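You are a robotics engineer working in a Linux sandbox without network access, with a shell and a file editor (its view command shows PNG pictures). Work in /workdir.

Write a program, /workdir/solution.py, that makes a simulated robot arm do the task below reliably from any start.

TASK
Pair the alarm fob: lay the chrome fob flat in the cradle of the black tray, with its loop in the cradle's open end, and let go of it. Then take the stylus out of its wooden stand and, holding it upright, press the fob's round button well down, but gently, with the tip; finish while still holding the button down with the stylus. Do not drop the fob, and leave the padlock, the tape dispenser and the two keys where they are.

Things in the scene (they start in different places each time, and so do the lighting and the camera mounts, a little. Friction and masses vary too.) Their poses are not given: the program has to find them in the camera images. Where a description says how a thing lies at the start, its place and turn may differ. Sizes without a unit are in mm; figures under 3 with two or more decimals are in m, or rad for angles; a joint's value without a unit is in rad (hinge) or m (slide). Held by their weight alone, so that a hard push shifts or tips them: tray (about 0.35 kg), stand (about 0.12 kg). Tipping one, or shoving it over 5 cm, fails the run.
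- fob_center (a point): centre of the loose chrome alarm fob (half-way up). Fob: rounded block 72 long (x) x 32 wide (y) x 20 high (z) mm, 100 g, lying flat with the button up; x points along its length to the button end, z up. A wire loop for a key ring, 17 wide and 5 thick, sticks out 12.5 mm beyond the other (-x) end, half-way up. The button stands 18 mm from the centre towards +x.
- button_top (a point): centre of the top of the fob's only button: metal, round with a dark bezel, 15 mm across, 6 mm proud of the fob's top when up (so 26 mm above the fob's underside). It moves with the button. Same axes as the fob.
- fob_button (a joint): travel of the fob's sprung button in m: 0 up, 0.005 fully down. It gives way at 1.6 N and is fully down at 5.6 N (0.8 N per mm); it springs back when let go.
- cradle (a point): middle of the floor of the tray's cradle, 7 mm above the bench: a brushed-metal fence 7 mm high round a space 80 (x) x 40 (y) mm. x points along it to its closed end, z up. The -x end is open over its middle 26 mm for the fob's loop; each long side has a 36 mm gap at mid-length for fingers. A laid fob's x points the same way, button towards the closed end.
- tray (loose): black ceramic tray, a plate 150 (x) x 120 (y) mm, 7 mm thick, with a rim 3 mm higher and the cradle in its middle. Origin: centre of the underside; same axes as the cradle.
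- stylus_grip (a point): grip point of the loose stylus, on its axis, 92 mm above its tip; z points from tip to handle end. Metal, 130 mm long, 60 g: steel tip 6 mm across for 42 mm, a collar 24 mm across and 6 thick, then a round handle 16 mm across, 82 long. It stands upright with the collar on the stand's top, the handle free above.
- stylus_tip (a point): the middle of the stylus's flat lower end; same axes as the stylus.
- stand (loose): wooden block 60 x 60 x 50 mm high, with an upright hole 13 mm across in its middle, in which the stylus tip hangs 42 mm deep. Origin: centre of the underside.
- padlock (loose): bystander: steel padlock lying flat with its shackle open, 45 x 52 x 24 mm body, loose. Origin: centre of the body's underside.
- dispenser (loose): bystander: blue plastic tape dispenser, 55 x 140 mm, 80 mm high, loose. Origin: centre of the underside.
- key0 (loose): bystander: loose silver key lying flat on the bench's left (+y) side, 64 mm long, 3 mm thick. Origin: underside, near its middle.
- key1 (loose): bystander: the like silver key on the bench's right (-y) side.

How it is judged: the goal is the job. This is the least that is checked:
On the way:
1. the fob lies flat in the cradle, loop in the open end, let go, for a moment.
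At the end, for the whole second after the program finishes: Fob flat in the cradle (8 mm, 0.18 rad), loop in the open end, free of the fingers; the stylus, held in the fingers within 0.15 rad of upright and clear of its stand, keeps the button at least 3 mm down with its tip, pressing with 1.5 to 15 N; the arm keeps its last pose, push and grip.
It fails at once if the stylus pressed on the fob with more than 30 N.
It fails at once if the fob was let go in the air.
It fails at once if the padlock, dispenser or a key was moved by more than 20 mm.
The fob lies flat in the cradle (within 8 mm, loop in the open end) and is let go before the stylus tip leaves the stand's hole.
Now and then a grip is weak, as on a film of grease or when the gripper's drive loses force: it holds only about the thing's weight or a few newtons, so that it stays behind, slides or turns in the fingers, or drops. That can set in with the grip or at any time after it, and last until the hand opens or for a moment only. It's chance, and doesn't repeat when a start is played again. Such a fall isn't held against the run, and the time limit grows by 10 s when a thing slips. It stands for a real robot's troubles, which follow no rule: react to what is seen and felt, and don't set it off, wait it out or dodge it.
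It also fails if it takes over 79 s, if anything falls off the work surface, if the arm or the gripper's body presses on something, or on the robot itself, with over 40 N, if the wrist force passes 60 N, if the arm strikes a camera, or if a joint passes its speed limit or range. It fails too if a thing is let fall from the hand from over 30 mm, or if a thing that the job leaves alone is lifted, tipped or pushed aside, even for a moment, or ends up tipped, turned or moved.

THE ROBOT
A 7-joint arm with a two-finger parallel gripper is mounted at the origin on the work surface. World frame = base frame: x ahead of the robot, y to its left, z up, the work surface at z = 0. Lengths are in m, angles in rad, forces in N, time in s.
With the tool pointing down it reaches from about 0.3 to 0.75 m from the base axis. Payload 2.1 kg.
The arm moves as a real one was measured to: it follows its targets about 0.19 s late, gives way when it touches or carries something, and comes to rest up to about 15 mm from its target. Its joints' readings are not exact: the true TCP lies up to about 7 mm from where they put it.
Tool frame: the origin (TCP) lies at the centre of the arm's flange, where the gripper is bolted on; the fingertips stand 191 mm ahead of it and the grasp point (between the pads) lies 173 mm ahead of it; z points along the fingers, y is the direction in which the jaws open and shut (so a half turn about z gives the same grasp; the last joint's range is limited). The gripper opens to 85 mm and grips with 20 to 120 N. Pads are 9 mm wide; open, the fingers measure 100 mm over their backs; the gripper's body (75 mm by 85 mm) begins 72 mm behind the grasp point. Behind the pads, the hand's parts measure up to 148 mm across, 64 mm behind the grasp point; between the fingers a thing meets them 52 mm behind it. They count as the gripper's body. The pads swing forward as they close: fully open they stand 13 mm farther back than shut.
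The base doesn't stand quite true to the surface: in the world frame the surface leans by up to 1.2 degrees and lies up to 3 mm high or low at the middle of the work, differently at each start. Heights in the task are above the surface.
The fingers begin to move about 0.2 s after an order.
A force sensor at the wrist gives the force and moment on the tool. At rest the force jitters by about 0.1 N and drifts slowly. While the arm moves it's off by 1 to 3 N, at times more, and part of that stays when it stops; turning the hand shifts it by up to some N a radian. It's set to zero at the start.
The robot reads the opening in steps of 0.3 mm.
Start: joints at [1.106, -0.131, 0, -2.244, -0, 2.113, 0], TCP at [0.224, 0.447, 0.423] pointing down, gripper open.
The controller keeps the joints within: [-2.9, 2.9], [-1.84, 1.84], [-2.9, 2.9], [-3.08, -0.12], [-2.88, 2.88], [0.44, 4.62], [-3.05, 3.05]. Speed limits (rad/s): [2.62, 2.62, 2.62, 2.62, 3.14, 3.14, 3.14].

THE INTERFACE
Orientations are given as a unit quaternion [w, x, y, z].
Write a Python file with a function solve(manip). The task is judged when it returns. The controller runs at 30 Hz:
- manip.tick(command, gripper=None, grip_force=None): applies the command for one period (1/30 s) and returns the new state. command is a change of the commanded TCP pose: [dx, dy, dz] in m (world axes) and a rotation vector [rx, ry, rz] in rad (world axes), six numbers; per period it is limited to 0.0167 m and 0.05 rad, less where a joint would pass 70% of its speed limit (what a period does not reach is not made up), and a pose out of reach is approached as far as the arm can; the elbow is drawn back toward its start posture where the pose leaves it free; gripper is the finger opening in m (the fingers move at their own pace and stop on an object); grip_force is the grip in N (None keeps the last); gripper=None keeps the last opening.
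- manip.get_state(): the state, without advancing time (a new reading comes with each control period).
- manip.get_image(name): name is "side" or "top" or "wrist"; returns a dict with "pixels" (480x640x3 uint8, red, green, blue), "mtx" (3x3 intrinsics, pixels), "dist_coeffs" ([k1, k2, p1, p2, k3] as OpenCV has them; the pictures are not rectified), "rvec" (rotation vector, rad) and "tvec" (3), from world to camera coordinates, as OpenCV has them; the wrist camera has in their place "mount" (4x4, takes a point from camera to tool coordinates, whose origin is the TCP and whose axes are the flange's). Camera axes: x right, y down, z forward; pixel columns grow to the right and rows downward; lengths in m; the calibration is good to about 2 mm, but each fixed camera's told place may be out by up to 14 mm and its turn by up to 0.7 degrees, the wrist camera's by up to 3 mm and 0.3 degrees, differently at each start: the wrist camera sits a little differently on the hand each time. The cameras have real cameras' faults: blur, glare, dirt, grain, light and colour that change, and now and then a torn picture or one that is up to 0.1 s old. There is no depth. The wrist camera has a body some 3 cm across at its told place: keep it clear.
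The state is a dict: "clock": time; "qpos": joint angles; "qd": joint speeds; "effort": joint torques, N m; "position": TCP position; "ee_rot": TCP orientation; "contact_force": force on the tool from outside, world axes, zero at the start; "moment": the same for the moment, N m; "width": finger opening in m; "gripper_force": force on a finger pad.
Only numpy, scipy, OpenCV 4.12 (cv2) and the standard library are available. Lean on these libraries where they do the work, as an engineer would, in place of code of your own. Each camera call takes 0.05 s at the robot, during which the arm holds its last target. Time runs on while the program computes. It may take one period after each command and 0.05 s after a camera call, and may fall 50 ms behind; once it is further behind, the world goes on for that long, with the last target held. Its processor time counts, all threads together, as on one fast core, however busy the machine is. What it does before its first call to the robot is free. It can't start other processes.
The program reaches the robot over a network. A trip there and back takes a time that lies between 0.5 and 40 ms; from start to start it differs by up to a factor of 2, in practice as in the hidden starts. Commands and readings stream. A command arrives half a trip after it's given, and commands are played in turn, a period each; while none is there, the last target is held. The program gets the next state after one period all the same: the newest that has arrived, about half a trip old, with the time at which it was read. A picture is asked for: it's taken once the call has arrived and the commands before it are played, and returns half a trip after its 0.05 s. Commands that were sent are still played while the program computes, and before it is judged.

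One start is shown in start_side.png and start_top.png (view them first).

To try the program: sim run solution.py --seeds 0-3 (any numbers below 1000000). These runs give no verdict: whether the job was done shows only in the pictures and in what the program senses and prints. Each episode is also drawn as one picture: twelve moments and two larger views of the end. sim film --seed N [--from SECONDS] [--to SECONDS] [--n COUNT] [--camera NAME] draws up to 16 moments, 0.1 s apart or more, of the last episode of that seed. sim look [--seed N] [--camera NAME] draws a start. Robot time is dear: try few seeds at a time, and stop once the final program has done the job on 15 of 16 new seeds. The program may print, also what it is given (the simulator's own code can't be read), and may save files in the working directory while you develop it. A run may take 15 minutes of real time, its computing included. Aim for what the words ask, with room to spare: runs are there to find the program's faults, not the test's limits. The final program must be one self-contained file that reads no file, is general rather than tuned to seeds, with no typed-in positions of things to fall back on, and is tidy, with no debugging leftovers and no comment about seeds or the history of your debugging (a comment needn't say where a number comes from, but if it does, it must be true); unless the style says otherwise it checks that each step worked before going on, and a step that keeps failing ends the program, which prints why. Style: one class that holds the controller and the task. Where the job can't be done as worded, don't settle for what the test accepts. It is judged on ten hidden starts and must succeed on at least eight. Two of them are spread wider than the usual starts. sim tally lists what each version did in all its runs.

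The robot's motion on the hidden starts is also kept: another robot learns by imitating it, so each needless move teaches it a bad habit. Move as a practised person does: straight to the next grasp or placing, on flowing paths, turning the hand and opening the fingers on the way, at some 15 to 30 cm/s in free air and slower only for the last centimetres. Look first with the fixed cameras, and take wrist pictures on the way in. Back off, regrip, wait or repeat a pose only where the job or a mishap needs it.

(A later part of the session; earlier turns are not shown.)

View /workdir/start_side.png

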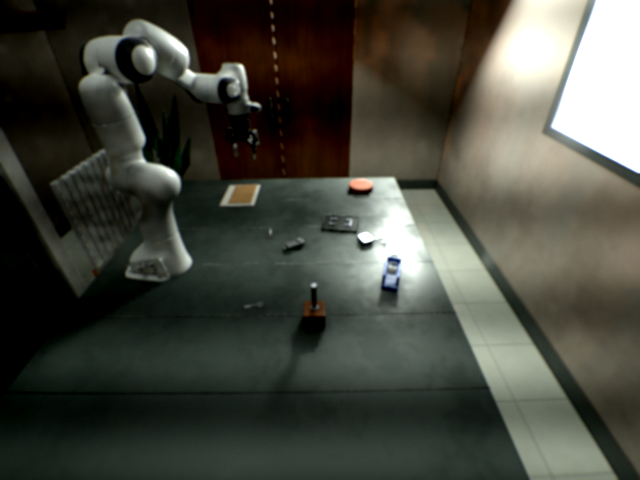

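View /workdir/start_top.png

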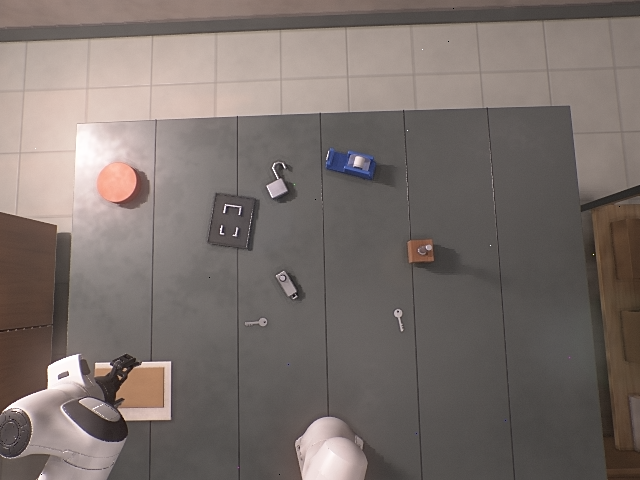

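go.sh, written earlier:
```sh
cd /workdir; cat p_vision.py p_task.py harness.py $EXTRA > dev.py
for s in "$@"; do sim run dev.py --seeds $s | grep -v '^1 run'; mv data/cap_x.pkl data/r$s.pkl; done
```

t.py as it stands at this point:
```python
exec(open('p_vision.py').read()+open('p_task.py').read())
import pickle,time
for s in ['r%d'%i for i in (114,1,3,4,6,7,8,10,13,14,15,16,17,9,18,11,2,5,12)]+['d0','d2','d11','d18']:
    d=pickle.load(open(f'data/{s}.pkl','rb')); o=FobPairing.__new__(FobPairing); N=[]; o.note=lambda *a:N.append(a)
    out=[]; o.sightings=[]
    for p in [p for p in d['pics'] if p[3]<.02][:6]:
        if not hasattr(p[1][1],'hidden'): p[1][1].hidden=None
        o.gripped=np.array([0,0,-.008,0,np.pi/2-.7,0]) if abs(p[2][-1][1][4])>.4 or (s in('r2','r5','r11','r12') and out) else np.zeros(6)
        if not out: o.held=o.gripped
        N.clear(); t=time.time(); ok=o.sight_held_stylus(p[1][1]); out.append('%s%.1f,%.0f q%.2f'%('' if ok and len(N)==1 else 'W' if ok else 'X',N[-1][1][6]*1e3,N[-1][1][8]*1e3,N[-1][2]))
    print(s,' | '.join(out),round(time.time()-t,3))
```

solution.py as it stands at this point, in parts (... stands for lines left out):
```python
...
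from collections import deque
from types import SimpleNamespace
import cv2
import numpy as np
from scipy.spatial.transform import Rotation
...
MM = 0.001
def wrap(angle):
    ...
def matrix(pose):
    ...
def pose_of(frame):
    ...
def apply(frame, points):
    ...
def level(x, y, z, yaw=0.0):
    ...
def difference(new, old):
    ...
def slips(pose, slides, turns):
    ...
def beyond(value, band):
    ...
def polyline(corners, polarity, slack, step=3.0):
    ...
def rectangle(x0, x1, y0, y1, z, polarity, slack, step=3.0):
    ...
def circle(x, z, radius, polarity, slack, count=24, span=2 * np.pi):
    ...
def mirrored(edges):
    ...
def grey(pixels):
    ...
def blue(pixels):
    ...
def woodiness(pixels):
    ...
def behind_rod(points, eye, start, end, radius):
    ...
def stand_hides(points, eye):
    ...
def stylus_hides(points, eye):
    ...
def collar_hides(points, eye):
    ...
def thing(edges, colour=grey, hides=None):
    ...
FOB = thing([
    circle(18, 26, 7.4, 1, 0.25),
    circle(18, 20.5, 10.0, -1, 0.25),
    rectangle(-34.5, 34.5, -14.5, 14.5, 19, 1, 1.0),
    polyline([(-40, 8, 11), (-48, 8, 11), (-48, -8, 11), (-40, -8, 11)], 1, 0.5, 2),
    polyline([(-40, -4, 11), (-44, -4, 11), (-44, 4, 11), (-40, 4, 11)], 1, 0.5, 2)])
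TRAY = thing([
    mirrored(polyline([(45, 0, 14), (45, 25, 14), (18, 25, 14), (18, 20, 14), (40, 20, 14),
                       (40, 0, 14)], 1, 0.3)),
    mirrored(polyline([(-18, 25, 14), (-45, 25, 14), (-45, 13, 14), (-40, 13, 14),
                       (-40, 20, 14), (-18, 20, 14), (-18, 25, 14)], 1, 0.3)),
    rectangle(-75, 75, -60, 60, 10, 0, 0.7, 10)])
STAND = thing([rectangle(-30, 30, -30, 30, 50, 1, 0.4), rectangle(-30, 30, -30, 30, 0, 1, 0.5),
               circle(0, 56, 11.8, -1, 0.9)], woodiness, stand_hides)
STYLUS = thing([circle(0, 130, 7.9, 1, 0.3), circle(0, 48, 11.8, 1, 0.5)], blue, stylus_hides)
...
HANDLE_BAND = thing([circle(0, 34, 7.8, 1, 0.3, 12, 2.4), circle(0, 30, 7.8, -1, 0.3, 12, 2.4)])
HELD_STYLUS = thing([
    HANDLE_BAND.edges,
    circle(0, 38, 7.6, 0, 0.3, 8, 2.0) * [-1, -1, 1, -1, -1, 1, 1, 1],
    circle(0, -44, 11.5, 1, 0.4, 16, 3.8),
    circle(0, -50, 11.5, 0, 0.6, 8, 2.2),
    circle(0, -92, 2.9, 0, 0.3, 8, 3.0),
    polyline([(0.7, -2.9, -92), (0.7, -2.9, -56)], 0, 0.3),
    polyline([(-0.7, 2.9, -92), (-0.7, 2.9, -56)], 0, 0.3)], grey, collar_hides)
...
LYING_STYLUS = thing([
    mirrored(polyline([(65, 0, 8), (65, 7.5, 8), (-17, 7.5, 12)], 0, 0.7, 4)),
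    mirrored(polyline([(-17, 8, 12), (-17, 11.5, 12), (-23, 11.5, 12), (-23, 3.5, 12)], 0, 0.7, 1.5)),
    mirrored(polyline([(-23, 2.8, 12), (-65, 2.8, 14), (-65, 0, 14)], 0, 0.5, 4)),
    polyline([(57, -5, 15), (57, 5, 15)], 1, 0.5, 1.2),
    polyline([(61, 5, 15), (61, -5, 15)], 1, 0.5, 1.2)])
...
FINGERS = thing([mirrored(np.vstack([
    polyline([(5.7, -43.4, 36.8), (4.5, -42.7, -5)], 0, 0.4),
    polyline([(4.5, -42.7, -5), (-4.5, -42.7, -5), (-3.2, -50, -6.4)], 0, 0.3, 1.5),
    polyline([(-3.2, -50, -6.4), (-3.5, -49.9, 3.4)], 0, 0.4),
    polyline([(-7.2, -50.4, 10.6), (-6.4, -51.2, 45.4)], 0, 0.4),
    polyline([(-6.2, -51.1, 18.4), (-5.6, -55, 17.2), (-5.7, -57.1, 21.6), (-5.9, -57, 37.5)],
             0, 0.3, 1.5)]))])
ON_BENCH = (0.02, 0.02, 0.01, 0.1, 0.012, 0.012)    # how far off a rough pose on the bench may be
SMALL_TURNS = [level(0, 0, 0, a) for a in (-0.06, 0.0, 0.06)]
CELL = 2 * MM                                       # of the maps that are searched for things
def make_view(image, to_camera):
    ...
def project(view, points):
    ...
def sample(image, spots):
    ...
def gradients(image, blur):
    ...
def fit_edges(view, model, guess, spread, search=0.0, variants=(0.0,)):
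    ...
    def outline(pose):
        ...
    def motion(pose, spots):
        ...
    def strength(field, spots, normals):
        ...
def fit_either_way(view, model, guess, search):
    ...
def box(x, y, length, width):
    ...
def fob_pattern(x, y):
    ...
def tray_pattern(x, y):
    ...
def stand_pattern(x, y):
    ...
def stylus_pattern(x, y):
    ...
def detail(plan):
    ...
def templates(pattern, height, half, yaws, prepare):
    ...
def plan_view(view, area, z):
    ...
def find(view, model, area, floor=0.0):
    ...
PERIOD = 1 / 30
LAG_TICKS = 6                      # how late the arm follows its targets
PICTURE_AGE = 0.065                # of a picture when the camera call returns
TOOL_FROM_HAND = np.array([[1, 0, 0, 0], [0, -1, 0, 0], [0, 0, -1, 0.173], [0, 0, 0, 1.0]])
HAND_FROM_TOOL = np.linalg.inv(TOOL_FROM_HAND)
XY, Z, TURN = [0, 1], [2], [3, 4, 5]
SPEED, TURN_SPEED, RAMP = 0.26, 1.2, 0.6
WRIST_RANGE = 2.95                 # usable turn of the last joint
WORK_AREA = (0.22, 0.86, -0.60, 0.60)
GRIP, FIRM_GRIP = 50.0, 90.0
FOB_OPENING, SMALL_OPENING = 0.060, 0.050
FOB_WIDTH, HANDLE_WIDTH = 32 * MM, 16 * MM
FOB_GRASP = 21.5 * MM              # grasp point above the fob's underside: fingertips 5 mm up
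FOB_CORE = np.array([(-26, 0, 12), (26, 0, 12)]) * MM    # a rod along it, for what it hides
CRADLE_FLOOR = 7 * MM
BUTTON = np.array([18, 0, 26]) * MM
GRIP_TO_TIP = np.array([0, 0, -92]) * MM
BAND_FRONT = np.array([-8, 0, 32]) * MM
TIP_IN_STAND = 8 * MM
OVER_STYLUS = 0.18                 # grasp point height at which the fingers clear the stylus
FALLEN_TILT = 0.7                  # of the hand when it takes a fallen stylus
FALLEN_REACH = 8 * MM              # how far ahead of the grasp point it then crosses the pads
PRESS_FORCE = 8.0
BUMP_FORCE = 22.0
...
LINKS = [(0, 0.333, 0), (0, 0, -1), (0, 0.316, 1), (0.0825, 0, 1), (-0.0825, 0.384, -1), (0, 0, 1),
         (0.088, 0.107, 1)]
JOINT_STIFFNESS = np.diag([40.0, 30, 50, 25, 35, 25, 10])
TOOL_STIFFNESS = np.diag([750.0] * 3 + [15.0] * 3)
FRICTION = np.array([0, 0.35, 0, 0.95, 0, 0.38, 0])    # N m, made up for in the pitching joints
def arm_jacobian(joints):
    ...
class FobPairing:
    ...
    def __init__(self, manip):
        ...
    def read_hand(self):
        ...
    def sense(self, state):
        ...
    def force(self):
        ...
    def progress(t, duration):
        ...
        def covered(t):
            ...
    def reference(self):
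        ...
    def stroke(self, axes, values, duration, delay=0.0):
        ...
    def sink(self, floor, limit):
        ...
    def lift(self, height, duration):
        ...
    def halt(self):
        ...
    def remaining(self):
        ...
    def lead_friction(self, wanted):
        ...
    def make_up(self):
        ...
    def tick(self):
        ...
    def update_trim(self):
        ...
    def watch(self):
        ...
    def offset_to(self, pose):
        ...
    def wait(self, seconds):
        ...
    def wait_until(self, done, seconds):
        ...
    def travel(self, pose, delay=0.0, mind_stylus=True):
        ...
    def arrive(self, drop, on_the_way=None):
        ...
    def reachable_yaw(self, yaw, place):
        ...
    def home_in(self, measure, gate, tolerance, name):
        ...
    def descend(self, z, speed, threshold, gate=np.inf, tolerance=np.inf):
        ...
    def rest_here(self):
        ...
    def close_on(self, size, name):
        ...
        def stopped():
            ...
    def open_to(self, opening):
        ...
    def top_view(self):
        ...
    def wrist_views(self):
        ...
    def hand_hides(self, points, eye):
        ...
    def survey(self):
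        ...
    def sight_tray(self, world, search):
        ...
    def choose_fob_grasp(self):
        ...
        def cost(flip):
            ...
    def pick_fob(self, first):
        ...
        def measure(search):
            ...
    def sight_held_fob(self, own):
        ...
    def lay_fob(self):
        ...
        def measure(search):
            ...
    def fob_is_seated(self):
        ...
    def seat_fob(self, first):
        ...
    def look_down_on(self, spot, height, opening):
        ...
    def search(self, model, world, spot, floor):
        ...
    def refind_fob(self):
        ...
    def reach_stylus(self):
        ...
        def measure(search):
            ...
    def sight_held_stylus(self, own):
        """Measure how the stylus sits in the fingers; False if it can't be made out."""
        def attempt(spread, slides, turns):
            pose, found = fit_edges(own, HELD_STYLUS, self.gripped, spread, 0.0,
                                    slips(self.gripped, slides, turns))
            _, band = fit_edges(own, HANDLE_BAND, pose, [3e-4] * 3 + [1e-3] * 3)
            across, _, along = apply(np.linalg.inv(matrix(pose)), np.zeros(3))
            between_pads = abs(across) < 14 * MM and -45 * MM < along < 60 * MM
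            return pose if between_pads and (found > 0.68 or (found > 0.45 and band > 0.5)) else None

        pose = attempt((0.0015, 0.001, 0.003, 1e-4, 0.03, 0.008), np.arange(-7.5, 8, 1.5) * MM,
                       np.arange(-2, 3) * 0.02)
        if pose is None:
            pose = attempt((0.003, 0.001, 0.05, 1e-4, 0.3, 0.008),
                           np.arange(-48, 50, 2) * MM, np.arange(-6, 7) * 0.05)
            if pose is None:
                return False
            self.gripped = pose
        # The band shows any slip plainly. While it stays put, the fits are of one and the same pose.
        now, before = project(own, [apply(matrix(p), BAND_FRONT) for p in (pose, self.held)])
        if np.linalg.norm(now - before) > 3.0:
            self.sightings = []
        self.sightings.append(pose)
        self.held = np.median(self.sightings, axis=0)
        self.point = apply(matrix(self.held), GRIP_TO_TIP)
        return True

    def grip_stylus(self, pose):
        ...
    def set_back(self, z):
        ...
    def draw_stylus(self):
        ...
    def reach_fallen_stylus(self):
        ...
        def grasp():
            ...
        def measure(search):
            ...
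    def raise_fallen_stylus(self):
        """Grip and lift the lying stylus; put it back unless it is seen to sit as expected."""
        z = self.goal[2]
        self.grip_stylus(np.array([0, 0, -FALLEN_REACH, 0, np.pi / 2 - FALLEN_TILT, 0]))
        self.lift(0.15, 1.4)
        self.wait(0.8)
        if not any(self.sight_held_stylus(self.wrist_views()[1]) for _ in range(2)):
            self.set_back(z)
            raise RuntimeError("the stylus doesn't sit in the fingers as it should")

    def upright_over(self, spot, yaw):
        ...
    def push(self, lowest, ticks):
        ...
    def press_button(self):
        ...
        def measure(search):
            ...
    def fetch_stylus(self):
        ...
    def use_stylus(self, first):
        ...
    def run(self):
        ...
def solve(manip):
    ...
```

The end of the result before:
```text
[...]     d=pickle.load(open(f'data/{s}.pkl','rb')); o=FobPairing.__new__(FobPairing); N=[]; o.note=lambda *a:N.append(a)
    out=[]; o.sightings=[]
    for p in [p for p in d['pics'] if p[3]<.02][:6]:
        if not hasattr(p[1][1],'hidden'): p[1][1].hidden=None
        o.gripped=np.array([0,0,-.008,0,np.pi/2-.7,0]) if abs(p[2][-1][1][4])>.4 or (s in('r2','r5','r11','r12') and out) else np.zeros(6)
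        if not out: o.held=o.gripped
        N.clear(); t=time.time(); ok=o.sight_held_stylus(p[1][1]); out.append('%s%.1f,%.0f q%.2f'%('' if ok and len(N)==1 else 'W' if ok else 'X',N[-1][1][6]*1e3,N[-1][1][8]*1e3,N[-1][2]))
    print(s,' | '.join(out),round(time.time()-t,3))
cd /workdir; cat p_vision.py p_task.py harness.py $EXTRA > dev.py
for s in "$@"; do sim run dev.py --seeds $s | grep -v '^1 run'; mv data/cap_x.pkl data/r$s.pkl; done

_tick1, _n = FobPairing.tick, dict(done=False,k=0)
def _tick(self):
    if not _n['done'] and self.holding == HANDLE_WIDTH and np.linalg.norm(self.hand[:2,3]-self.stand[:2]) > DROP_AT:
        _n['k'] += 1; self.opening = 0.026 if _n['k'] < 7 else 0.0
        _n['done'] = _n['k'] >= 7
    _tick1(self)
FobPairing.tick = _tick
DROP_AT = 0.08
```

```bash
cd /workdir && python3 t.py; sed -n 315,492p p_task.py
```

```text
r114 -1.1,-88 q0.68 | -0.5,-89 q0.71 | -0.5,-88 q0.87 | -0.7,-89 q0.85 | -0.9,-88 q0.80 | -0.4,-88 q0.82 0.018
r1 0.6,-97 q0.75 | 1.0,-96 q0.81 | 1.0,-96 q0.87 | 1.0,-96 q0.87 | 0.6,-96 q0.82 0.018
r3 0.3,-96 q0.81 | 0.4,-97 q0.80 | 0.8,-97 q0.92 | 0.9,-97 q0.87 | 0.6,-97 q0.84 0.018
r4 W-3.0,-104 q0.76 | -4.9,-95 q0.73 | -4.1,-96 q0.75 | -2.9,-95 q0.80 | -2.6,-95 q0.71 | -3.3,-95 q0.65 0.018
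r6 -0.7,-92 q0.56 | 0.6,-91 q0.71 | -0.3,-92 q0.85 | -0.0,-91 q0.75 | 0.6,-92 q0.75 0.018
r7 W0.1,-105 q0.84 | 2.4,-93 q0.85 | 2.9,-93 q0.86 | 2.7,-93 q0.86 | 2.6,-94 q0.89 | 2.8,-93 q0.80 0.017
r8 0.2,-91 q0.78 | 1.0,-90 q0.82 | -0.3,-91 q0.76 | 0.9,-90 q0.82 | 0.2,-91 q0.62 0.018
r10 0.8,-93 q0.81 | 1.0,-92 q0.84 | 0.6,-93 q0.90 | 0.9,-93 q0.91 | 1.2,-92 q0.80 0.018
r13 0.5,-94 q0.82 | 0.8,-93 q0.77 | 1.2,-93 q0.86 | 1.2,-93 q0.84 | 0.9,-93 q0.80 0.018
r14 -1.3,-92 q0.70 | -1.3,-90 q0.67 | -1.0,-90 q0.78 | -1.5,-90 q0.81 | -0.8,-90 q0.77 0.018
r15 W15.3,-93 q0.84 | W15.0,-92 q0.73 | W15.0,-93 q0.82 | 4.3,-96 q0.59 | 3.1,-96 q0.59 | W15.0,-93 q0.78 0.128
r16 -0.5,-93 q0.73 | -0.0,-93 q0.68 | 0.8,-92 q0.78 | 0.4,-93 q0.81 | 0.9,-92 q0.76 | 1.3,-92 q0.75 0.018
r17 1.1,-94 q0.78 | 1.5,-92 q0.89 | 1.3,-92 q0.87 | 1.0,-92 q0.84 | W0.4,-66 q0.72 0.128
r9 1.7,-92 q0.86 | 1.9,-92 q0.90 | 1.9,-93 q0.86 | 1.6,-93 q0.86 | 2.1,-93 q0.86 | 1.6,-93 q0.80 0.018
r18 -0.6,-90 q0.81 0.018
r11 1.8,-92 q0.70 | -66.4,-65 q0.65 | -67.0,-65 q0.75 | -67.1,-64 q0.76 | -67.2,-64 q0.76 | -66.3,-65 q0.72 0.019
r2 0.4,-92 q0.75 | X-48.7,-76 q0.45 | -68.1,-64 q0.74 | -68.2,-63 q0.72 | -68.4,-63 q0.67 | W-73.4,-57 q0.60 0.132
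r5 -0.1,-91 q0.79 | -65.2,-65 q0.56 | X-57.0,-74 q0.68 | W-57.4,-74 q0.73 | X-54.1,-73 q0.68 | X-57.2,-73 q0.70 0.133
r12 2.9,-93 q0.82 | X-70.6,-81 q0.47 | -70.9,-66 q0.70 | -69.8,-68 q0.77 | -70.3,-67 q0.76 | -70.5,-67 q0.76 0.019
d0 0.0,-95 q0.67 0.019
d2 1.7,-91 q0.80 0.018
d11 -2.0,-91 q0.84 0.019
d18 -0.6,-90 q0.81 0.019
        """Stop a descent that has met something and take most of the push off."""
        self.halt()
        self.trimming = False
        self.stroke(Z, max(self.goal[2], self.hand[2, 3] - 2 * MM), 0.2)

    def close_on(self, size, name):
        """Shut the fingers and check that they stop on something of the given size."""
        self.opening, self.grip, self.trimming = 0.0, GRIP, False
        widths = deque(maxlen=3)

        def stopped():
            widths.append(self.state["width"])
            return len(widths) == 3 and widths[0] - widths[-1] < 0.5 * MM and widths[0] < size + 8 * MM

        self.wait_until(stopped, 1.5)
        if abs(self.state["width"] - size) > 5 * MM:
            raise RuntimeError(f"the fingers didn't close on the {name}")
        self.holding = size

    def open_to(self, opening):
        self.opening, self.holding, self.point = opening, None, np.zeros(3)
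        self.wait_until(lambda: self.state["width"] > opening - 8 * MM, 1.0)

    # ---- looking

    def top_view(self):
        image = self.manip.get_image("top")
        to_camera = np.eye(4)
        to_camera[:3, :3] = cv2.Rodrigues(np.asarray(image["rvec"], float))[0]
        to_camera[:3, 3] = np.ravel(image["tvec"])
        return make_view(image, to_camera)

    def wrist_views(self):
        """One wrist picture, as a view of the world and as a view of the hand's frame."""
        image = self.manip.get_image("wrist")
        self.sense(self.manip.get_state())
        clocks, poses = map(np.array, zip(*self.track))
        then = matrix([np.interp(clocks[-1] - PICTURE_AGE, clocks, axis) for axis in poses.T])
        from_hand = np.linalg.inv(image["mount"]) @ TOOL_FROM_HAND @ self.mount_error
        world, own = make_view(image, from_hand @ np.linalg.inv(then)), make_view(image, from_hand)
        world.hidden = lambda points: self.hand_hides(apply(np.linalg.inv(then), points), own.eye)
        return world, own

    def hand_hides(self, points, eye):
        """Which points of the hand's frame lie behind the gripper or the thing it holds."""
        half = self.state["width"] / 2
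        rods = []
        for side in (1, -1):
            rods += [((0, side * (half + 0.004), -0.012), (0, side * (half + 0.006), 0.03), 0.007),
                     ((0, side * (half + 0.012), 0.035), (0, side * 0.03, 0.06), 0.014)]
        if self.holding == FOB_WIDTH:
            rods += [(*apply(matrix(self.held), FOB_CORE), 0.019)]
        elif self.holding:
            rods += [(*apply(matrix(self.held), [(0, 0, -0.046), (0, 0, 0.038)]), 0.012)]
        return np.any([behind_rod(points, eye, *rod) for rod in rods], axis=0)

    def survey(self):
        """Find the wrist camera's seat from the fingers, and the three things from above."""
        for _ in range(4):
            offset, found = fit_edges(self.wrist_views()[1], FINGERS, np.zeros(6),
                                      (0.002, 0.002, 0.002, 0.004, 1e-4, 1e-4), 5 * MM)
            if found > 0.7:
                self.mount_error = matrix(offset)
                break
        for needed in (0.5, 0.5, 0.46, 0.42):
            view = self.top_view()
            poses, matches = zip(*(find(view, model, WORK_AREA) for model in (FOB, TRAY, STAND)))
            self.note("top", np.r_[poses[0][:4], poses[1][:4], poses[2][:4]], min(matches))  #DBG
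            if min(matches) > needed:
                self.fob, self.tray, self.stand = poses
                return
        raise RuntimeError("the top camera doesn't show the fob, the tray and the stand")

    def sight_tray(self, world, search):
        pose, found = fit_edges(world, TRAY, level(*self.tray[:4]), ON_BENCH, search, SMALL_TURNS)
        self.note("tray", pose, found)  #DBG
        if found > 0.6:
            self.tray = pose
        return found > 0.6

    # ---- the fob

    def choose_fob_grasp(self):
        """Which way round to take the fob (0 or pi) so that the hand turns least, and its yaw."""
        def cost(flip):
            bearings = [np.arctan2(p[1], p[0]) for p in (self.fob, self.tray)]
            turns = [wrap(p[3] + flip - b) for p, b in zip((self.fob, self.tray), bearings)]
            take, lay = np.add(turns, bearings)
            excess = np.abs(beyond(np.array(turns), WRIST_RANGE - 0.05))
            return abs(take - self.goal[3]) + abs(lay - take) + 0.25 * flip + excess @ (40, 400), take

        flip = min((0.0, np.pi), key=cost)
        return flip, self.reachable_yaw(cost(flip)[1], self.fob)

    def pick_fob(self, first):
        """Go to the fob and grip it across its middle."""
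        flip, yaw = self.choose_fob_grasp()
        rough = self.fob.copy()
        spread = ON_BENCH if first else ON_BENCH[:4] + (0.06, 0.06)

        def measure(search):
            pose, found = fit_edges(self.wrist_views()[0], FOB, level(*self.fob[:4]), spread,
                                    search + 0.008, SMALL_TURNS)
            self.note("fob", pose, found)  #DBG
            if found < 0.65:
                return None
            self.fob = pose
            return level(*pose[:2], pose[2] + FOB_GRASP + (0 if first else 2 * MM), pose[3] + flip)

        self.travel(level(*self.fob[:2], self.fob[2] + 0.115, yaw))
        self.opening = FOB_OPENING
        self.arrive(0.035)
        grasp = self.home_in(measure, 0.028, 2.5 * MM, "fob")
        if first:
            # The top camera is off by much the same for everything it sees.
            for other in (self.tray, self.stand):
                other[:3] += (self.fob - rough)[:3] * (1, 1, 0.7)
        if self.descend(grasp[2] - 2 * MM, 0.07, 5.0, grasp[2] + 0.022, 5 * MM):
            self.rest_here()
        self.close_on(FOB_WIDTH, "fob")
        self.note("fgrasp", self.hand[:3, 3] - grasp[:3], 1)  #DBG
        x, _, z = apply(np.linalg.inv(self.hand), self.fob[:3])
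        self.held = level(x, 0, z, flip)

    def sight_held_fob(self, own):
        """Measure how the fob sits in the fingers; it may have slid or turned."""
        for spread, search, variants in (
                ((0.005, 0.001, 0.003, 0.02, 0.1, 0.01), 0.006, slips(self.held, [0], (-0.2, 0, 0.2))),
                ((0.01, 0.001, 0.01, 0.02, 0.3, 0.01), 0.012,
                 slips(self.held, [0], np.arange(-0.9, 1, 0.15)))):
            pose, found = fit_edges(own, FOB, self.held, spread, search, variants)
            self.note("held", pose, found)  #DBG
            if found > 0.65:
                self.held = pose
                return

    def lay_fob(self):
        """Carry the fob to the cradle, set it down and let go."""
        bearing = np.arctan2(self.tray[1], self.tray[0])
        yaw = self.reachable_yaw(bearing + wrap(self.tray[3] - self.held[3] - bearing), self.tray)

        def measure(search):
            world, own = self.wrist_views()
            self.sight_held_fob(own)
            if not self.sight_tray(world, search):
                return None
            # The hand tilts to level a fob that has turned between the pads.
            tilt = self.held[4] * np.cos(self.held[3])
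            pose = level(0, 0, 0, self.tray[3] - self.held[3])
            pose[4] = -np.clip(beyond(tilt, 0.08), -0.5, 0.5)
            pose[:3] = self.tray[:3] + (0, 0, CRADLE_FLOOR) - apply(matrix(pose), self.held[:3])
            return pose

        self.lift(max(self.tray[2] + 0.07 - self.goal[2], 0.01), 0.8)
        self.travel(level(*self.tray[:2], self.goal[2] + 0.005, yaw), 0.3)
        self.arrive(0.018)
        for last in (False, True):
            seat = self.home_in(measure, 0.018, 1.5 * MM, "cradle")
            touched = self.descend(seat[2] - 0.016, 0.024, 3.0, seat[2] + 0.011, 2 * MM)
            self.note("laid", self.hand[:3, 3] - seat[:3], touched)  #DBG
            if not touched:
                raise RuntimeError("the fob didn't meet the cradle's floor")
            self.rest_here()
            if last or self.hand[2, 3] < seat[2] + 5 * MM:
                break
            # Stopped too high: the fob has met the fence.
            self.lift(0.028, 0.6)
            self.wait(0.7)
        self.open_to(SMALL_OPENING)

    def fob_is_seated(self):
        """Look whether the fob lies in the cradle, the right way round, and note where."""
        for _ in range(2):
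            world, _ = self.wrist_views()
            if not self.sight_tray(world, 0.008):
                continue
            seat = matrix(self.tray) @ matrix(level(0, 0, CRADLE_FLOOR))
            pose, found = fit_edges(world, FOB, pose_of(seat), (0.005, 0.005, 0.001, 0.1, 0.03, 0.03),
```

```bash
cd /workdir && python3 - <<'E'
s=open('p_task.py').read()
a=s.index("        def attempt(spread, slides, turns):")
b=s.index("        # The band shows any slip plainly.")
new='''        def attempt(spread, slides, turns):
            pose, found = fit_edges(own, HELD_STYLUS, self.gripped, spread, 0.0,
                                    slips(self.gripped, slides, turns))
            _, band = fit_edges(own, HANDLE_BAND, pose, [3e-4] * 3 + [1e-3] * 3)
            self.note("heldS", np.r_[pose, apply(matrix(pose), GRIP_TO_TIP), band], found)  #DBG
            across, _, along = apply(np.linalg.inv(matrix(pose)), np.zeros(3))
            between_pads = abs(across) < 14 * MM and -45 * MM < along < 60 * MM
            return pose, found if between_pads and (band > 0.5 or found > 0.65) else 0.0

        pose, found = attempt((0.0015, 0.001, 0.003, 1e-4, 0.03, 0.008),
                              np.arange(-12, 12.5, 1.5) * MM, np.arange(-2, 3) * 0.02)
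        if found < 0.65:
            slipped, rating = attempt((0.003, 0.001, 0.05, 1e-4, 0.3, 0.008),
                                      np.arange(-48, 32, 2) * MM, np.arange(-10, 11) * 0.03)
            if rating > found + 0.05:
                pose, found = slipped, rating
        if found < 0.45:
            return False
'''
open('p_task.py','w').write(s[:a]+new+s[b:])
t=open('t.py').read()
t=t.replace("N[-1][1][6]*1e3,N[-1][1][8]*1e3,N[-1][2]))","*(apply(matrix(o.sightings[-1]),GRIP_TO_TIP)[[0,2]]*1e3 if ok else (0,0)),max(n[2] for n in N)))")
open('t.py','w').write(t)
E
python3 t.py
```

```text
r114 -1.1,-88 q0.68 | -0.5,-89 q0.71 | -0.5,-88 q0.87 | -0.7,-89 q0.85 | -0.9,-88 q0.80 | -0.4,-88 q0.82 0.018
r1 0.6,-97 q0.75 | 1.0,-96 q0.81 | 1.0,-96 q0.87 | 1.0,-96 q0.87 | 0.6,-96 q0.82 0.018
r3 0.3,-96 q0.81 | 0.4,-97 q0.80 | 0.8,-97 q0.92 | 0.9,-97 q0.87 | 0.6,-97 q0.84 0.018
r4 W-3.0,-104 q0.76 | -4.9,-95 q0.73 | -4.1,-96 q0.75 | -2.9,-95 q0.80 | -2.6,-95 q0.71 | W-3.3,-95 q0.65 0.131
r6 W-0.7,-92 q0.56 | 0.6,-91 q0.71 | -0.3,-92 q0.85 | -0.0,-91 q0.75 | 0.6,-92 q0.75 0.018
r7 W0.1,-105 q0.84 | 2.4,-93 q0.85 | 2.9,-93 q0.86 | 2.7,-93 q0.86 | 2.6,-94 q0.89 | 2.8,-93 q0.80 0.018
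r8 0.2,-91 q0.78 | 1.0,-90 q0.82 | -0.3,-91 q0.76 | 0.9,-90 q0.82 | W0.2,-91 q0.62 0.129
r10 0.8,-93 q0.81 | 1.0,-92 q0.84 | 0.6,-93 q0.90 | 0.9,-93 q0.91 | 1.2,-92 q0.80 0.018
r13 0.5,-94 q0.82 | 0.8,-93 q0.77 | 1.2,-93 q0.86 | 1.2,-93 q0.84 | 0.9,-93 q0.80 0.018
r14 -1.3,-92 q0.70 | -1.3,-90 q0.67 | -1.0,-90 q0.78 | -1.5,-90 q0.81 | -0.8,-90 q0.77 0.018
r15 W15.3,-93 q0.84 | W15.0,-92 q0.73 | W15.0,-93 q0.82 | W15.0,-93 q0.82 | W14.9,-93 q0.81 | W15.0,-93 q0.78 0.128
r16 -0.5,-93 q0.73 | -0.0,-93 q0.68 | 0.8,-92 q0.78 | 0.4,-93 q0.81 | 0.9,-92 q0.76 | 1.3,-92 q0.75 0.018
r17 1.1,-94 q0.78 | 1.5,-92 q0.89 | 1.3,-92 q0.87 | 1.0,-92 q0.84 | W0.4,-66 q0.72 0.13
r9 1.7,-92 q0.86 | 1.9,-92 q0.90 | 1.9,-93 q0.86 | 1.6,-93 q0.86 | 2.1,-93 q0.86 | 1.6,-93 q0.80 0.018
r18 -0.6,-90 q0.81 0.018
r11 1.8,-92 q0.70 | W-66.4,-65 q0.65 | -67.0,-65 q0.75 | -67.1,-64 q0.76 | -67.2,-64 q0.76 | -66.3,-65 q0.72 0.019
r2 0.4,-92 q0.75 | X0.0,0 q0.45 | -68.1,-64 q0.74 | -68.2,-63 q0.72 | -68.4,-63 q0.67 | W-73.4,-57 q0.61 0.133
r5 -0.1,-91 q0.79 | W-65.2,-65 q0.56 | W-57.0,-74 q0.68 | -59.7,-67 q0.66 | W-54.1,-73 q0.68 | W-57.2,-73 q0.70 0.138
r12 2.9,-93 q0.82 | X0.0,0 q0.47 | -70.9,-66 q0.70 | -69.8,-68 q0.77 | -70.3,-67 q0.76 | -70.5,-67 q0.76 0.019
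d0 0.0,-95 q0.67 0.019
d2 1.7,-91 q0.80 0.019
d11 -2.0,-91 q0.84 0.019
d18 -0.6,-90 q0.81 0.019
```

```bash
cd /workdir && python3 - <<'E'
s=open('p_task.py').read()
old='''        self.wait(0.8)
        if not any(self.sight_held_stylus(self.wrist_views()[1]) for _ in range(2)):
            self.set_back(z)
            raise RuntimeError("the stylus doesn't sit in the fingers as it should")
'''
new='''        for pause in (0.8, 0.2, 0.2):
            self.wait(pause)
            if self.sight_held_stylus(self.wrist_views()[1]):
                return
        self.set_back(z)
        raise RuntimeError("the stylus doesn't sit in the fingers as it should")
'''
assert old in s
open('p_task.py','w').write(s.replace(old,new))
E
EXTRA=x_drop.py bash go.sh 12 2 | cut -c1-170
```

```text
seed 12: ran (42.78 s, 1.38 s of it while the program computed)
  peaks (forces smoothed over 0.04 s; joint_speed as a share of its limit): {'wrist_N': 6.71, 'joint_speed': 0.39}
  printed:
    0.06 top [556.0, 94.0, 0.0, 81.9, 642.0, -202.0, 0.0, -384.3, 642.0, 178.0, 0.0, 1170.2] 0.66
    2.89 fob [559.1, 87.9, 3.5, 75.1, -4.8, -2.4] 0.97
    3.39 fob [560.3, 87.0, 1.6, 68.7, -6.3, -1.9] 0.97
    4.76 fgrasp [2.9, 2.1, 0.1] 1.00
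    6.86 held [-0.4, 0.0, -22.6, -10.7, -42.3, -2.0] 0.91
    6.86 tray [649.3, -209.5, 1.7, -392.2, -3.2, 3.7] 0.89
    7.32 held [-0.5, 0.0, -22.5, -13.0, -40.9, -4.2] 0.91
    7.32 tray [647.9, -210.6, 6.0, -401.5, 6.0, -7.6] 0.98
    7.58 held [-0.5, -0.0, -22.5, -14.3, -42.7, -6.6] 0.88
    7.58 tray [648.0, -210.1, 5.6, -399.8, 8.3, -6.6] 0.95
    8.65 laid [0.9, -0.2, -0.3] 1.00
    9.04 tray [648.3, -210.1, 7.5, -398.7, -19.1, 0.9] 0.84
    9.04 check [-0.3, -0.1, -1.1, 2.2, 14.7, -16.2] 0.84
    11.57 stand [649.8, 176.8, 9.0, 1263.7, 1.5, -10.8] 1.00
    11.57 stylus [649.4, 177.0, 16.8, 1263.7, 4.8, -22.3] 1.00
    12.07 stand [649.6, 177.5, 8.0, 1265.7, 1.3, -11.3] 1.00
    12.07 stylus [649.4, 177.5, 15.7, 1265.7, 5.5, -23.5] 1.00
    13.11 sgrasp [0.1, -0.4, 0.7] 1.00
    14.31 heldS [-0.0, 0.0, -1.0, -0.0, -21.5, -4.1, 1.9, -0.4, -93.0, 958.3] 0.86
    15.7 s, use_stylus: it slipped out of the fingers
    17.61 search [679.4, -80.7, 8.0, -1392.4, 23.9, 15.5] 0.86
    19.53 lying [675.4, -81.9, 8.1, -1399.9, 6.5, 0.0] 0.84
    20.00 lying [676.2, -80.0, 7.6, -1401.3, 9.2, 0.0] 0.76
    23.20 heldS [3.4, 0.2, -0.0, 0.0, 851.8, -0.3, -65.9, 0.2, -60.6, 0.0] 0.37
    23.20 heldS [-3.5, -0.0, -17.5, -0.0, 789.4, 0.1, -68.8, 0.0, -82.3, 83.3] 0.42
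    23.61 heldS [4.0, -0.9, -2.0, 0.0, 851.4, -1.2, -65.2, -1.0, -62.6, 0.0] 0.38
    23.61 heldS [-1.8, -0.8, -24.5, -0.0, 806.6, 1.3, -68.3, -0.7, -88.1, 83.3] 0.48
    24.02 heldS [4.0, 0.2, -1.6, 0.0, 853.1, -2.3, -65.3, 0.0, -62.1, 0.0] 0.35
    24.02 heldS [-2.4, -0.7, -23.8, 0.0, 777.8, -1.1, -67.0, -0.8, -89.4, 83.3] 0.42
    28.2 s, use_stylus: the stylus doesn't sit in the fingers as it should
    30.39 search [677.3, -81.6, 8.6, -1379.9, -11.9, 1.9] 0.81
    31.89 lying [675.0, -82.2, 11.7, -1391.4, 11.1, 0.0] 0.80
    32.36 lying [675.1, -81.8, 12.3, -1390.1, 10.8, 0.0] 0.85
    35.66 heldS [-3.4, 0.7, -13.5, -0.0, 873.9, 7.4, -74.0, 1.4, -72.6, 166.7] 0.41
    35.66 heldS [-5.2, 0.9, -9.0, -0.0, 785.2, 2.6, -70.2, 1.1, -74.1, 208.3] 0.44
    36.07 heldS [-3.2, 1.3, -13.7, -0.0, 877.2, 2.1, -73.9, 1.5, -72.5, 166.7] 0.42
    36.07 heldS [-6.4, 0.5, -7.6, -0.0, 754.6, 6.6, -69.4, 1.1, -74.7, 125.0] 0.48
    36.47 heldS [-3.3, 0.2, -13.7, -0.0, 880.9, 0.2, -74.3, 0.2, -72.2, 166.7] 0.34
    36.47 heldS [3.5, 0.4, -10.4, -0.0, 767.2, 2.0, -60.4, 0.6, -76.6, 583.3] 0.52
    38.18 heldS [0.2, -0.5, -7.9, 0.0, 864.8, -7.9, -69.8, -1.2, -67.6, 541.7] 0.65
    38.18 heldS [-0.2, -0.5, -7.3, 0.0, 857.7, -8.0, -69.8, -1.2, -67.5, 541.7] 0.63
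    38.68 heldS [0.2, -0.0, -8.3, 0.0, 895.7, -5.9, -71.6, -0.6, -65.8, 625.0] 0.65
    38.68 heldS [1.1, -0.2, -10.0, 0.0, 917.6, -5.0, -71.9, -0.7, -66.0, 666.7] 0.67
    38.68 tray2 [650.3, -209.1, 7.9, -398.3, -23.1, 2.8] 0.75
    38.68 fob2 [649.8, -208.4, 14.6, -408.1, -22.9, 2.6, -0.1, 0.6, -0.3] 0.76
    39.41 heldS [0.4, -0.2, -8.6, 0.0, 883.8, -7.9, -70.7, -0.9, -67.0, 625.0] 0.76
    39.41 tray2 [650.2, -209.7, 7.2, -400.7, -24.8, -0.8] 0.81
    39.41 fob2 [649.5, -209.5, 14.0, -390.3, -24.5, -0.9, -0.3, 0.1, -0.2] 0.79
    41.41 heldS [0.3, -0.3, -8.2, 0.0, 879.2, -11.5, -70.6, -1.4, -66.9, 583.3] 0.67
    41.48 press [0.3, -0.8, -4.9, 4.3, 37.0] 7.46
    Done: the button is held down with 7.5 N, the tip 0.9 mm off its centre, leaning 0.04 rad.
seed 12 drawn, picture: /workdir/pics/film_90_12.png
seed 2: ran (42.74 s, 1.15 s of it while the program computed)
  peaks (forces smoothed over 0.04 s; joint_speed as a share of its limit): {'wrist_N': 8.36, 'joint_speed': 0.4}
  printed:
    0.06 top [454.0, 88.0, 0.0, 111.8, 634.0, -234.0, 0.0, -464.3, 538.0, 266.0, 0.0, 940.6] 0.73
    2.67 fob [447.4, 87.5, 3.2, 90.8, -3.7, 0.7] 0.91
    3.17 fob [447.4, 87.3, 3.8, 84.7, -2.6, 1.7] 0.90
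    4.53 fgrasp [2.1, 0.5, -0.4] 1.00
    6.87 held [0.3, 0.2, -23.5, 2.2, -19.2, 0.8] 0.88
    6.87 tray [627.0, -233.3, -1.6, -462.7, -1.8, 1.2] 0.57
    7.07 held [1.3, 0.1, -25.0, 3.8, -32.0, 1.8] 0.87
    7.07 tray [627.5, -233.5, -1.0, -458.1, -5.1, 4.1] 0.80
    7.53 held [1.5, 0.1, -25.1, 3.5, -36.7, 2.5] 0.87
    7.53 tray [627.4, -233.5, -1.3, -457.3, -4.6, 1.7] 0.78
    8.77 laid [1.3, -0.5, -2.0] 1.00
    9.17 tray [627.1, -233.4, -0.7, -459.0, -5.3, 8.3] 0.81
    9.17 check [0.9, 0.4, -0.9, 9.3, -11.9, -10.8] 0.95
    12.17 stand [534.0, 269.9, 8.5, 877.3, -1.9, -4.3] 1.00
    12.17 stylus [534.4, 270.7, 16.5, 877.3, -22.0, -1.6] 1.00
    12.63 stand [533.8, 270.2, 7.5, 874.7, -2.2, -5.5] 1.00
    12.63 stylus [534.0, 271.0, 15.4, 874.7, -20.7, -0.2] 1.00
    13.70 sgrasp [-0.1, -0.3, 1.1] 1.00
    14.90 heldS [-0.3, -0.1, 0.0, 0.0, -7.9, 0.6, 0.5, -0.0, -92.0, 875.0] 0.75
    16.3 s, use_stylus: it slipped out of the fingers
    18.20 search [606.2, 28.7, -0.4, -1209.7, 26.3, -14.2] 0.71
    20.02 lying [602.0, 28.3, 1.5, -1211.4, 2.6, 0.0] 0.90
    20.48 lying [602.3, 29.6, 5.5, -1206.3, 7.4, 0.0] 0.85
    23.62 heldS [-3.1, 0.2, -17.7, -0.0, 849.7, 4.0, -72.2, 0.6, -78.4, 0.0] 0.38
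    23.62 heldS [-3.0, 0.1, -18.9, -0.0, 842.5, 3.0, -71.6, 0.4, -80.2, 0.0] 0.40
    24.03 heldS [-3.8, 0.6, -12.2, -0.0, 890.2, 5.7, -75.3, 1.2, -70.0, 208.3] 0.38
    24.03 heldS [-2.8, 0.5, -14.6, -0.0, 940.3, 10.8, -77.1, 1.5, -68.8, 166.7] 0.43
    24.45 heldS [-3.7, 0.9, -12.1, -0.0, 866.5, 5.1, -73.8, 1.3, -71.6, 208.3] 0.41
    24.45 heldS [-3.0, 0.0, -20.1, -0.0, 829.7, 1.7, -70.9, 0.2, -82.2, 41.7] 0.42
    28.6 s, use_stylus: the stylus doesn't sit in the fingers as it should
    30.82 search [604.3, 28.2, 2.8, -1215.9, -6.0, -1.1] 0.78
    32.33 lying [601.8, 27.8, 6.8, -1199.8, 3.9, 0.0] 0.90
    32.79 lying [601.8, 28.1, 7.7, -1197.9, 1.7, -0.0] 0.86
    36.09 heldS [-3.9, 0.1, -18.5, -0.0, 847.7, 1.1, -72.9, 0.2, -79.4, 0.0] 0.44
    36.09 heldS [-4.4, -0.3, -19.1, -0.0, 811.6, 0.2, -71.2, -0.2, -82.5, 0.0] 0.42
    36.50 heldS [2.9, 1.1, -0.6, -0.0, 871.9, 3.8, -67.5, 1.5, -59.8, 166.7] 0.40
    36.50 heldS [2.4, -0.4, -8.8, 0.0, 731.6, -1.6, -59.0, -0.6, -77.3, 583.3] 0.46
    38.24 heldS [-0.3, -0.3, -8.4, 0.0, 887.1, -9.3, -71.6, -1.2, -66.5, 625.0] 0.67
    38.61 heldS [-0.6, -0.2, -8.1, 0.0, 886.2, -8.0, -71.8, -0.9, -66.2, 666.7] 0.63
    38.61 heldS [-1.4, 0.1, -8.2, 0.0, 1014.2, -1.6, -79.5, -0.0, -56.8, 666.7] 0.55
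    38.61 tray2 [629.7, -233.7, -0.8, -457.8, -9.3, 12.7] 0.87
    38.61 fob2 [629.8, -233.8, 5.4, -440.0, -9.8, 12.0, -0.7, -0.1, -0.8] 0.83
    39.43 heldS [-0.5, -0.0, -8.2, 0.0, 889.5, -12.0, -71.9, -1.1, -66.2, 708.3] 0.72
    39.43 tray2 [629.6, -234.1, -1.7, -456.6, -10.2, 13.9] 0.81
    39.43 fob2 [629.6, -234.1, 5.0, -439.1, -10.5, 13.0, -0.8, 0.1, -0.3] 0.75
    41.37 heldS [-0.6, -0.4, -7.9, 0.0, 881.7, -13.6, -71.6, -1.7, -66.3, 666.7] 0.69
    41.43 press [0.6, -1.4, -4.1, 4.1, 34.2] 7.41
    Done: the button is held down with 7.4 N, the tip 1.5 mm off its centre, leaning 0.03 rad.
seed 2 drawn, picture: /workdir/pics/film_91_2.png
```

```bash
cd /workdir && cat > v.py <<'E'
exec(open('p_vision.py').read()+open('p_task.py').read())
import pickle
rows=[]
for s in ('r12','r2'):
    d=pickle.load(open(f'data/{s}.pkl','rb'))
    P=[p for p in d['pics'] if p[3]<.02]
    row=[]
    for i in (1,3,6,8):
        v=P[i][1][1]; im=v.pixels.copy()
        pose=np.array([0,0,-.008,0,np.pi/2-.7,0])
        sp=project(v,apply(matrix(pose),HELD_STYLUS.edges[:,:3]))
        c=sp.mean(0).astype(int); x0,y0=max(c[0]-110,0),max(min(c[1]-110,260),0)
        im=cv2.resize(im[y0:y0+220,x0:x0+220],None,fx=2,fy=2,interpolation=cv2.INTER_CUBIC)
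        for q in sp: cv2.circle(im,tuple(((q-(x0,y0))*2+.5).astype(int)),1,(255,0,0),-1)
        row.append(im)
    rows.append(np.hstack(row))
cv2.imwrite('pics/v.png',np.vstack(rows)[...,::-1])
E
python3 v.py
```

View /workdir/pics/v.png

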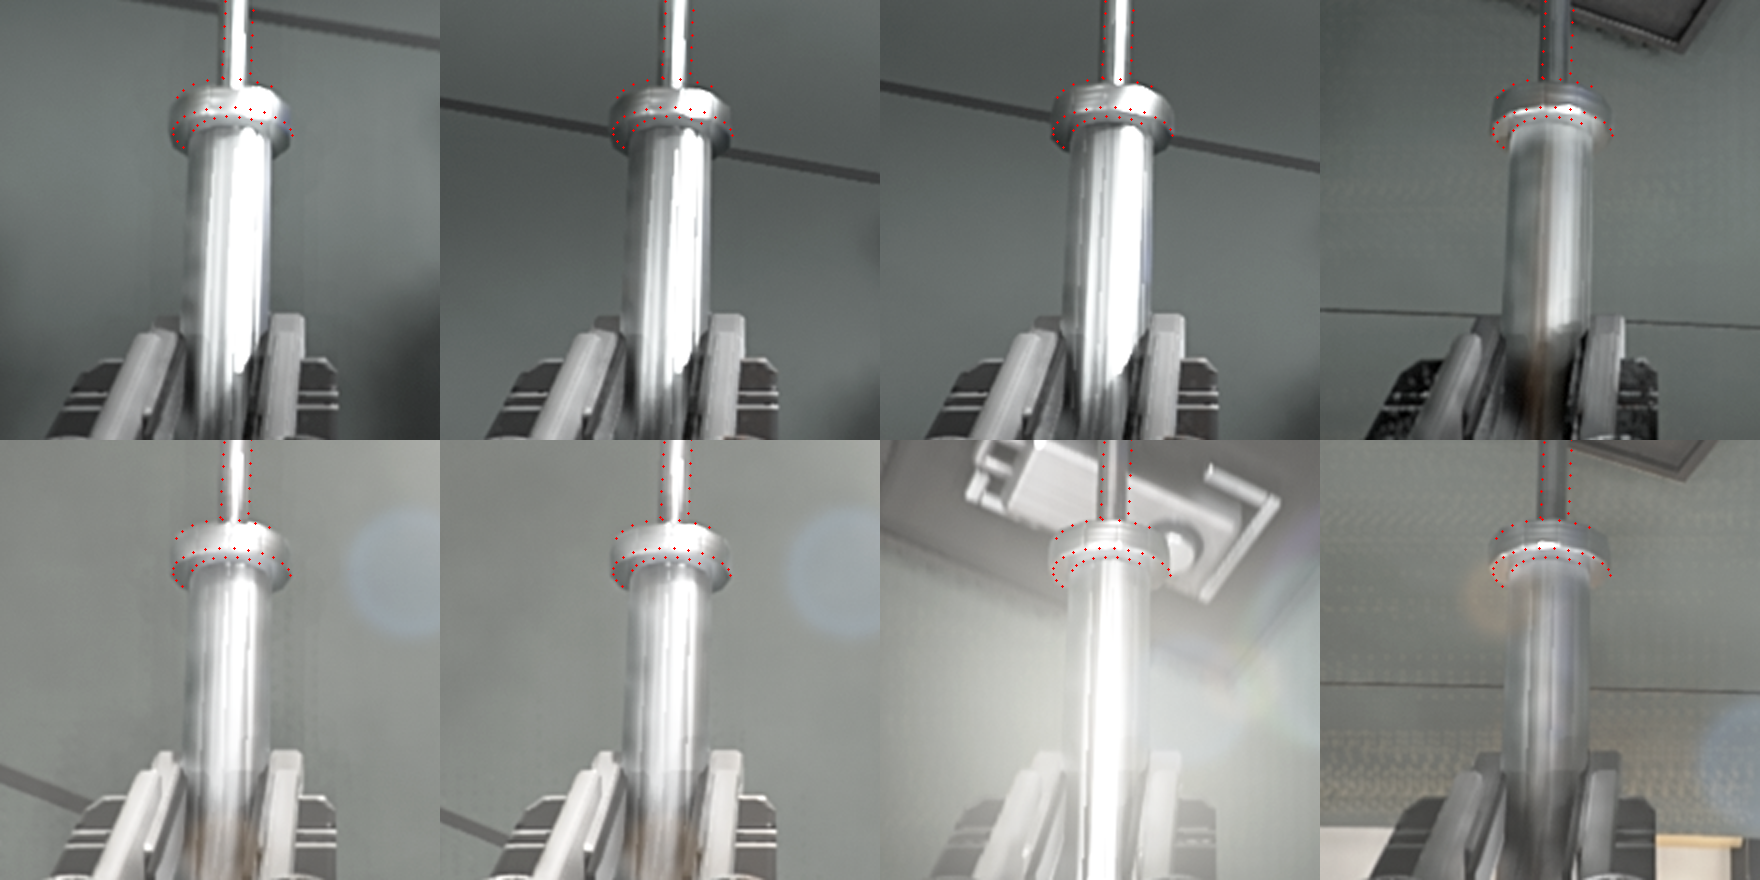

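```bash
cd /workdir && cat > v2.py <<'E'
exec(open('p_vision.py').read()+open('p_task.py').read())
import pickle
e=HELD_STYLUS.edges; M=thing([e[e[:,2]<0]*[1,1,1,1,1,1,0,1]],blue,collar_hides)
g=np.array([0,0,-.008,0,np.pi/2-.7,0])
for s in ('r12','r2','r5','r11'):
    d=pickle.load(open(f'data/{s}.pkl','rb'))
    P=[p for p in d['pics'] if p[3]<.02]
    for sh in (0,.03,-.03):
      out=[]
      for p in P[:8]:
        v=p[1][1]; v.hidden=None
        gg=g+slips(g,[sh],[0])[0]
        pose,q=fit_edges(v,M,gg,(0.0015, 0.001, 0.003, 1e-4, 0.03, 0.008),0.0,slips(gg,np.arange(-12, 12.5, 1.5) * MM, np.arange(-2, 3) * 0.02))
        out.append('%.0f,%.0f q%.2f'%(*apply(matrix(pose),GRIP_TO_TIP)[[0,2]]*1e3,q))
      print(s,sh,' | '.join(out))
E
python3 v2.py
```

```text
r12 0 -69,-68 q0.36 | -69,-67 q0.70 | -69,-67 q0.75 | -69,-67 q0.75 | -71,-65 q0.95 | -70,-66 q0.97 | -70,-66 q0.93 | -70,-69 q0.75
r12 0.03 -41,-49 q0.63 | -54,-48 q0.42 | -41,-42 q0.53 | -41,-42 q0.56 | -57,-45 q0.40 | -41,-44 q0.47 | -41,-44 q0.44 | -37,-42 q0.61
r12 -0.03 -88,-88 q0.18 | -88,-87 q0.15 | -88,-90 q0.20 | -98,-84 q0.30 | -87,-89 q0.30 | -92,-85 q0.18 | -87,-91 q0.28 | -89,-89 q0.21
r2 0 -71,-66 q0.26 | -72,-63 q0.87 | -71,-64 q0.89 | -71,-64 q0.90 | -72,-64 q0.64 | -71,-66 q0.62 | -71,-66 q0.85 | -72,-66 q0.80
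r2 0.03 -44,-39 q0.32 | -35,-45 q0.76 | -36,-44 q0.71 | -35,-45 q0.76 | -36,-44 q0.66 | -36,-44 q0.66 | -37,-50 q0.35 | -38,-43 q0.45
r2 -0.03 -93,-87 q0.00 | -91,-88 q0.08 | -89,-88 q0.13 | -100,-80 q0.25 | -92,-88 q0.10 | -91,-88 q0.11 | -82,-94 q0.23 | -86,-88 q0.26
r5 0 -70,-68 q0.36 | -65,-68 q0.66 | -62,-66 q0.74 | -59,-69 q0.92 | -58,-71 q0.95 | -62,-64 q0.82
r5 0.03 -46,-47 q0.50 | -37,-44 q0.63 | -53,-50 q0.39 | -53,-50 q0.42 | -52,-49 q0.35 | -40,-46 q0.35
r5 -0.03 -91,-86 q0.02 | -92,-87 q0.10 | -95,-85 q0.28 | -93,-85 q0.44 | -90,-86 q0.43 | -98,-85 q0.43
r11 0 -68,-67 q0.34 | -66,-67 q0.80 | -67,-65 q0.87 | -67,-63 q0.97 | -67,-63 q0.97 | -66,-66 q0.92
r11 0.03 -45,-49 q0.52 | -38,-42 q0.58 | -50,-50 q0.24 | -54,-47 q0.44 | -54,-49 q0.40 | -52,-49 q0.37
r11 -0.03 -93,-87 q0.00 | -99,-83 q0.13 | -89,-92 q0.26 | -99,-84 q0.33 | -100,-82 q0.46 | -87,-90 q0.28
```

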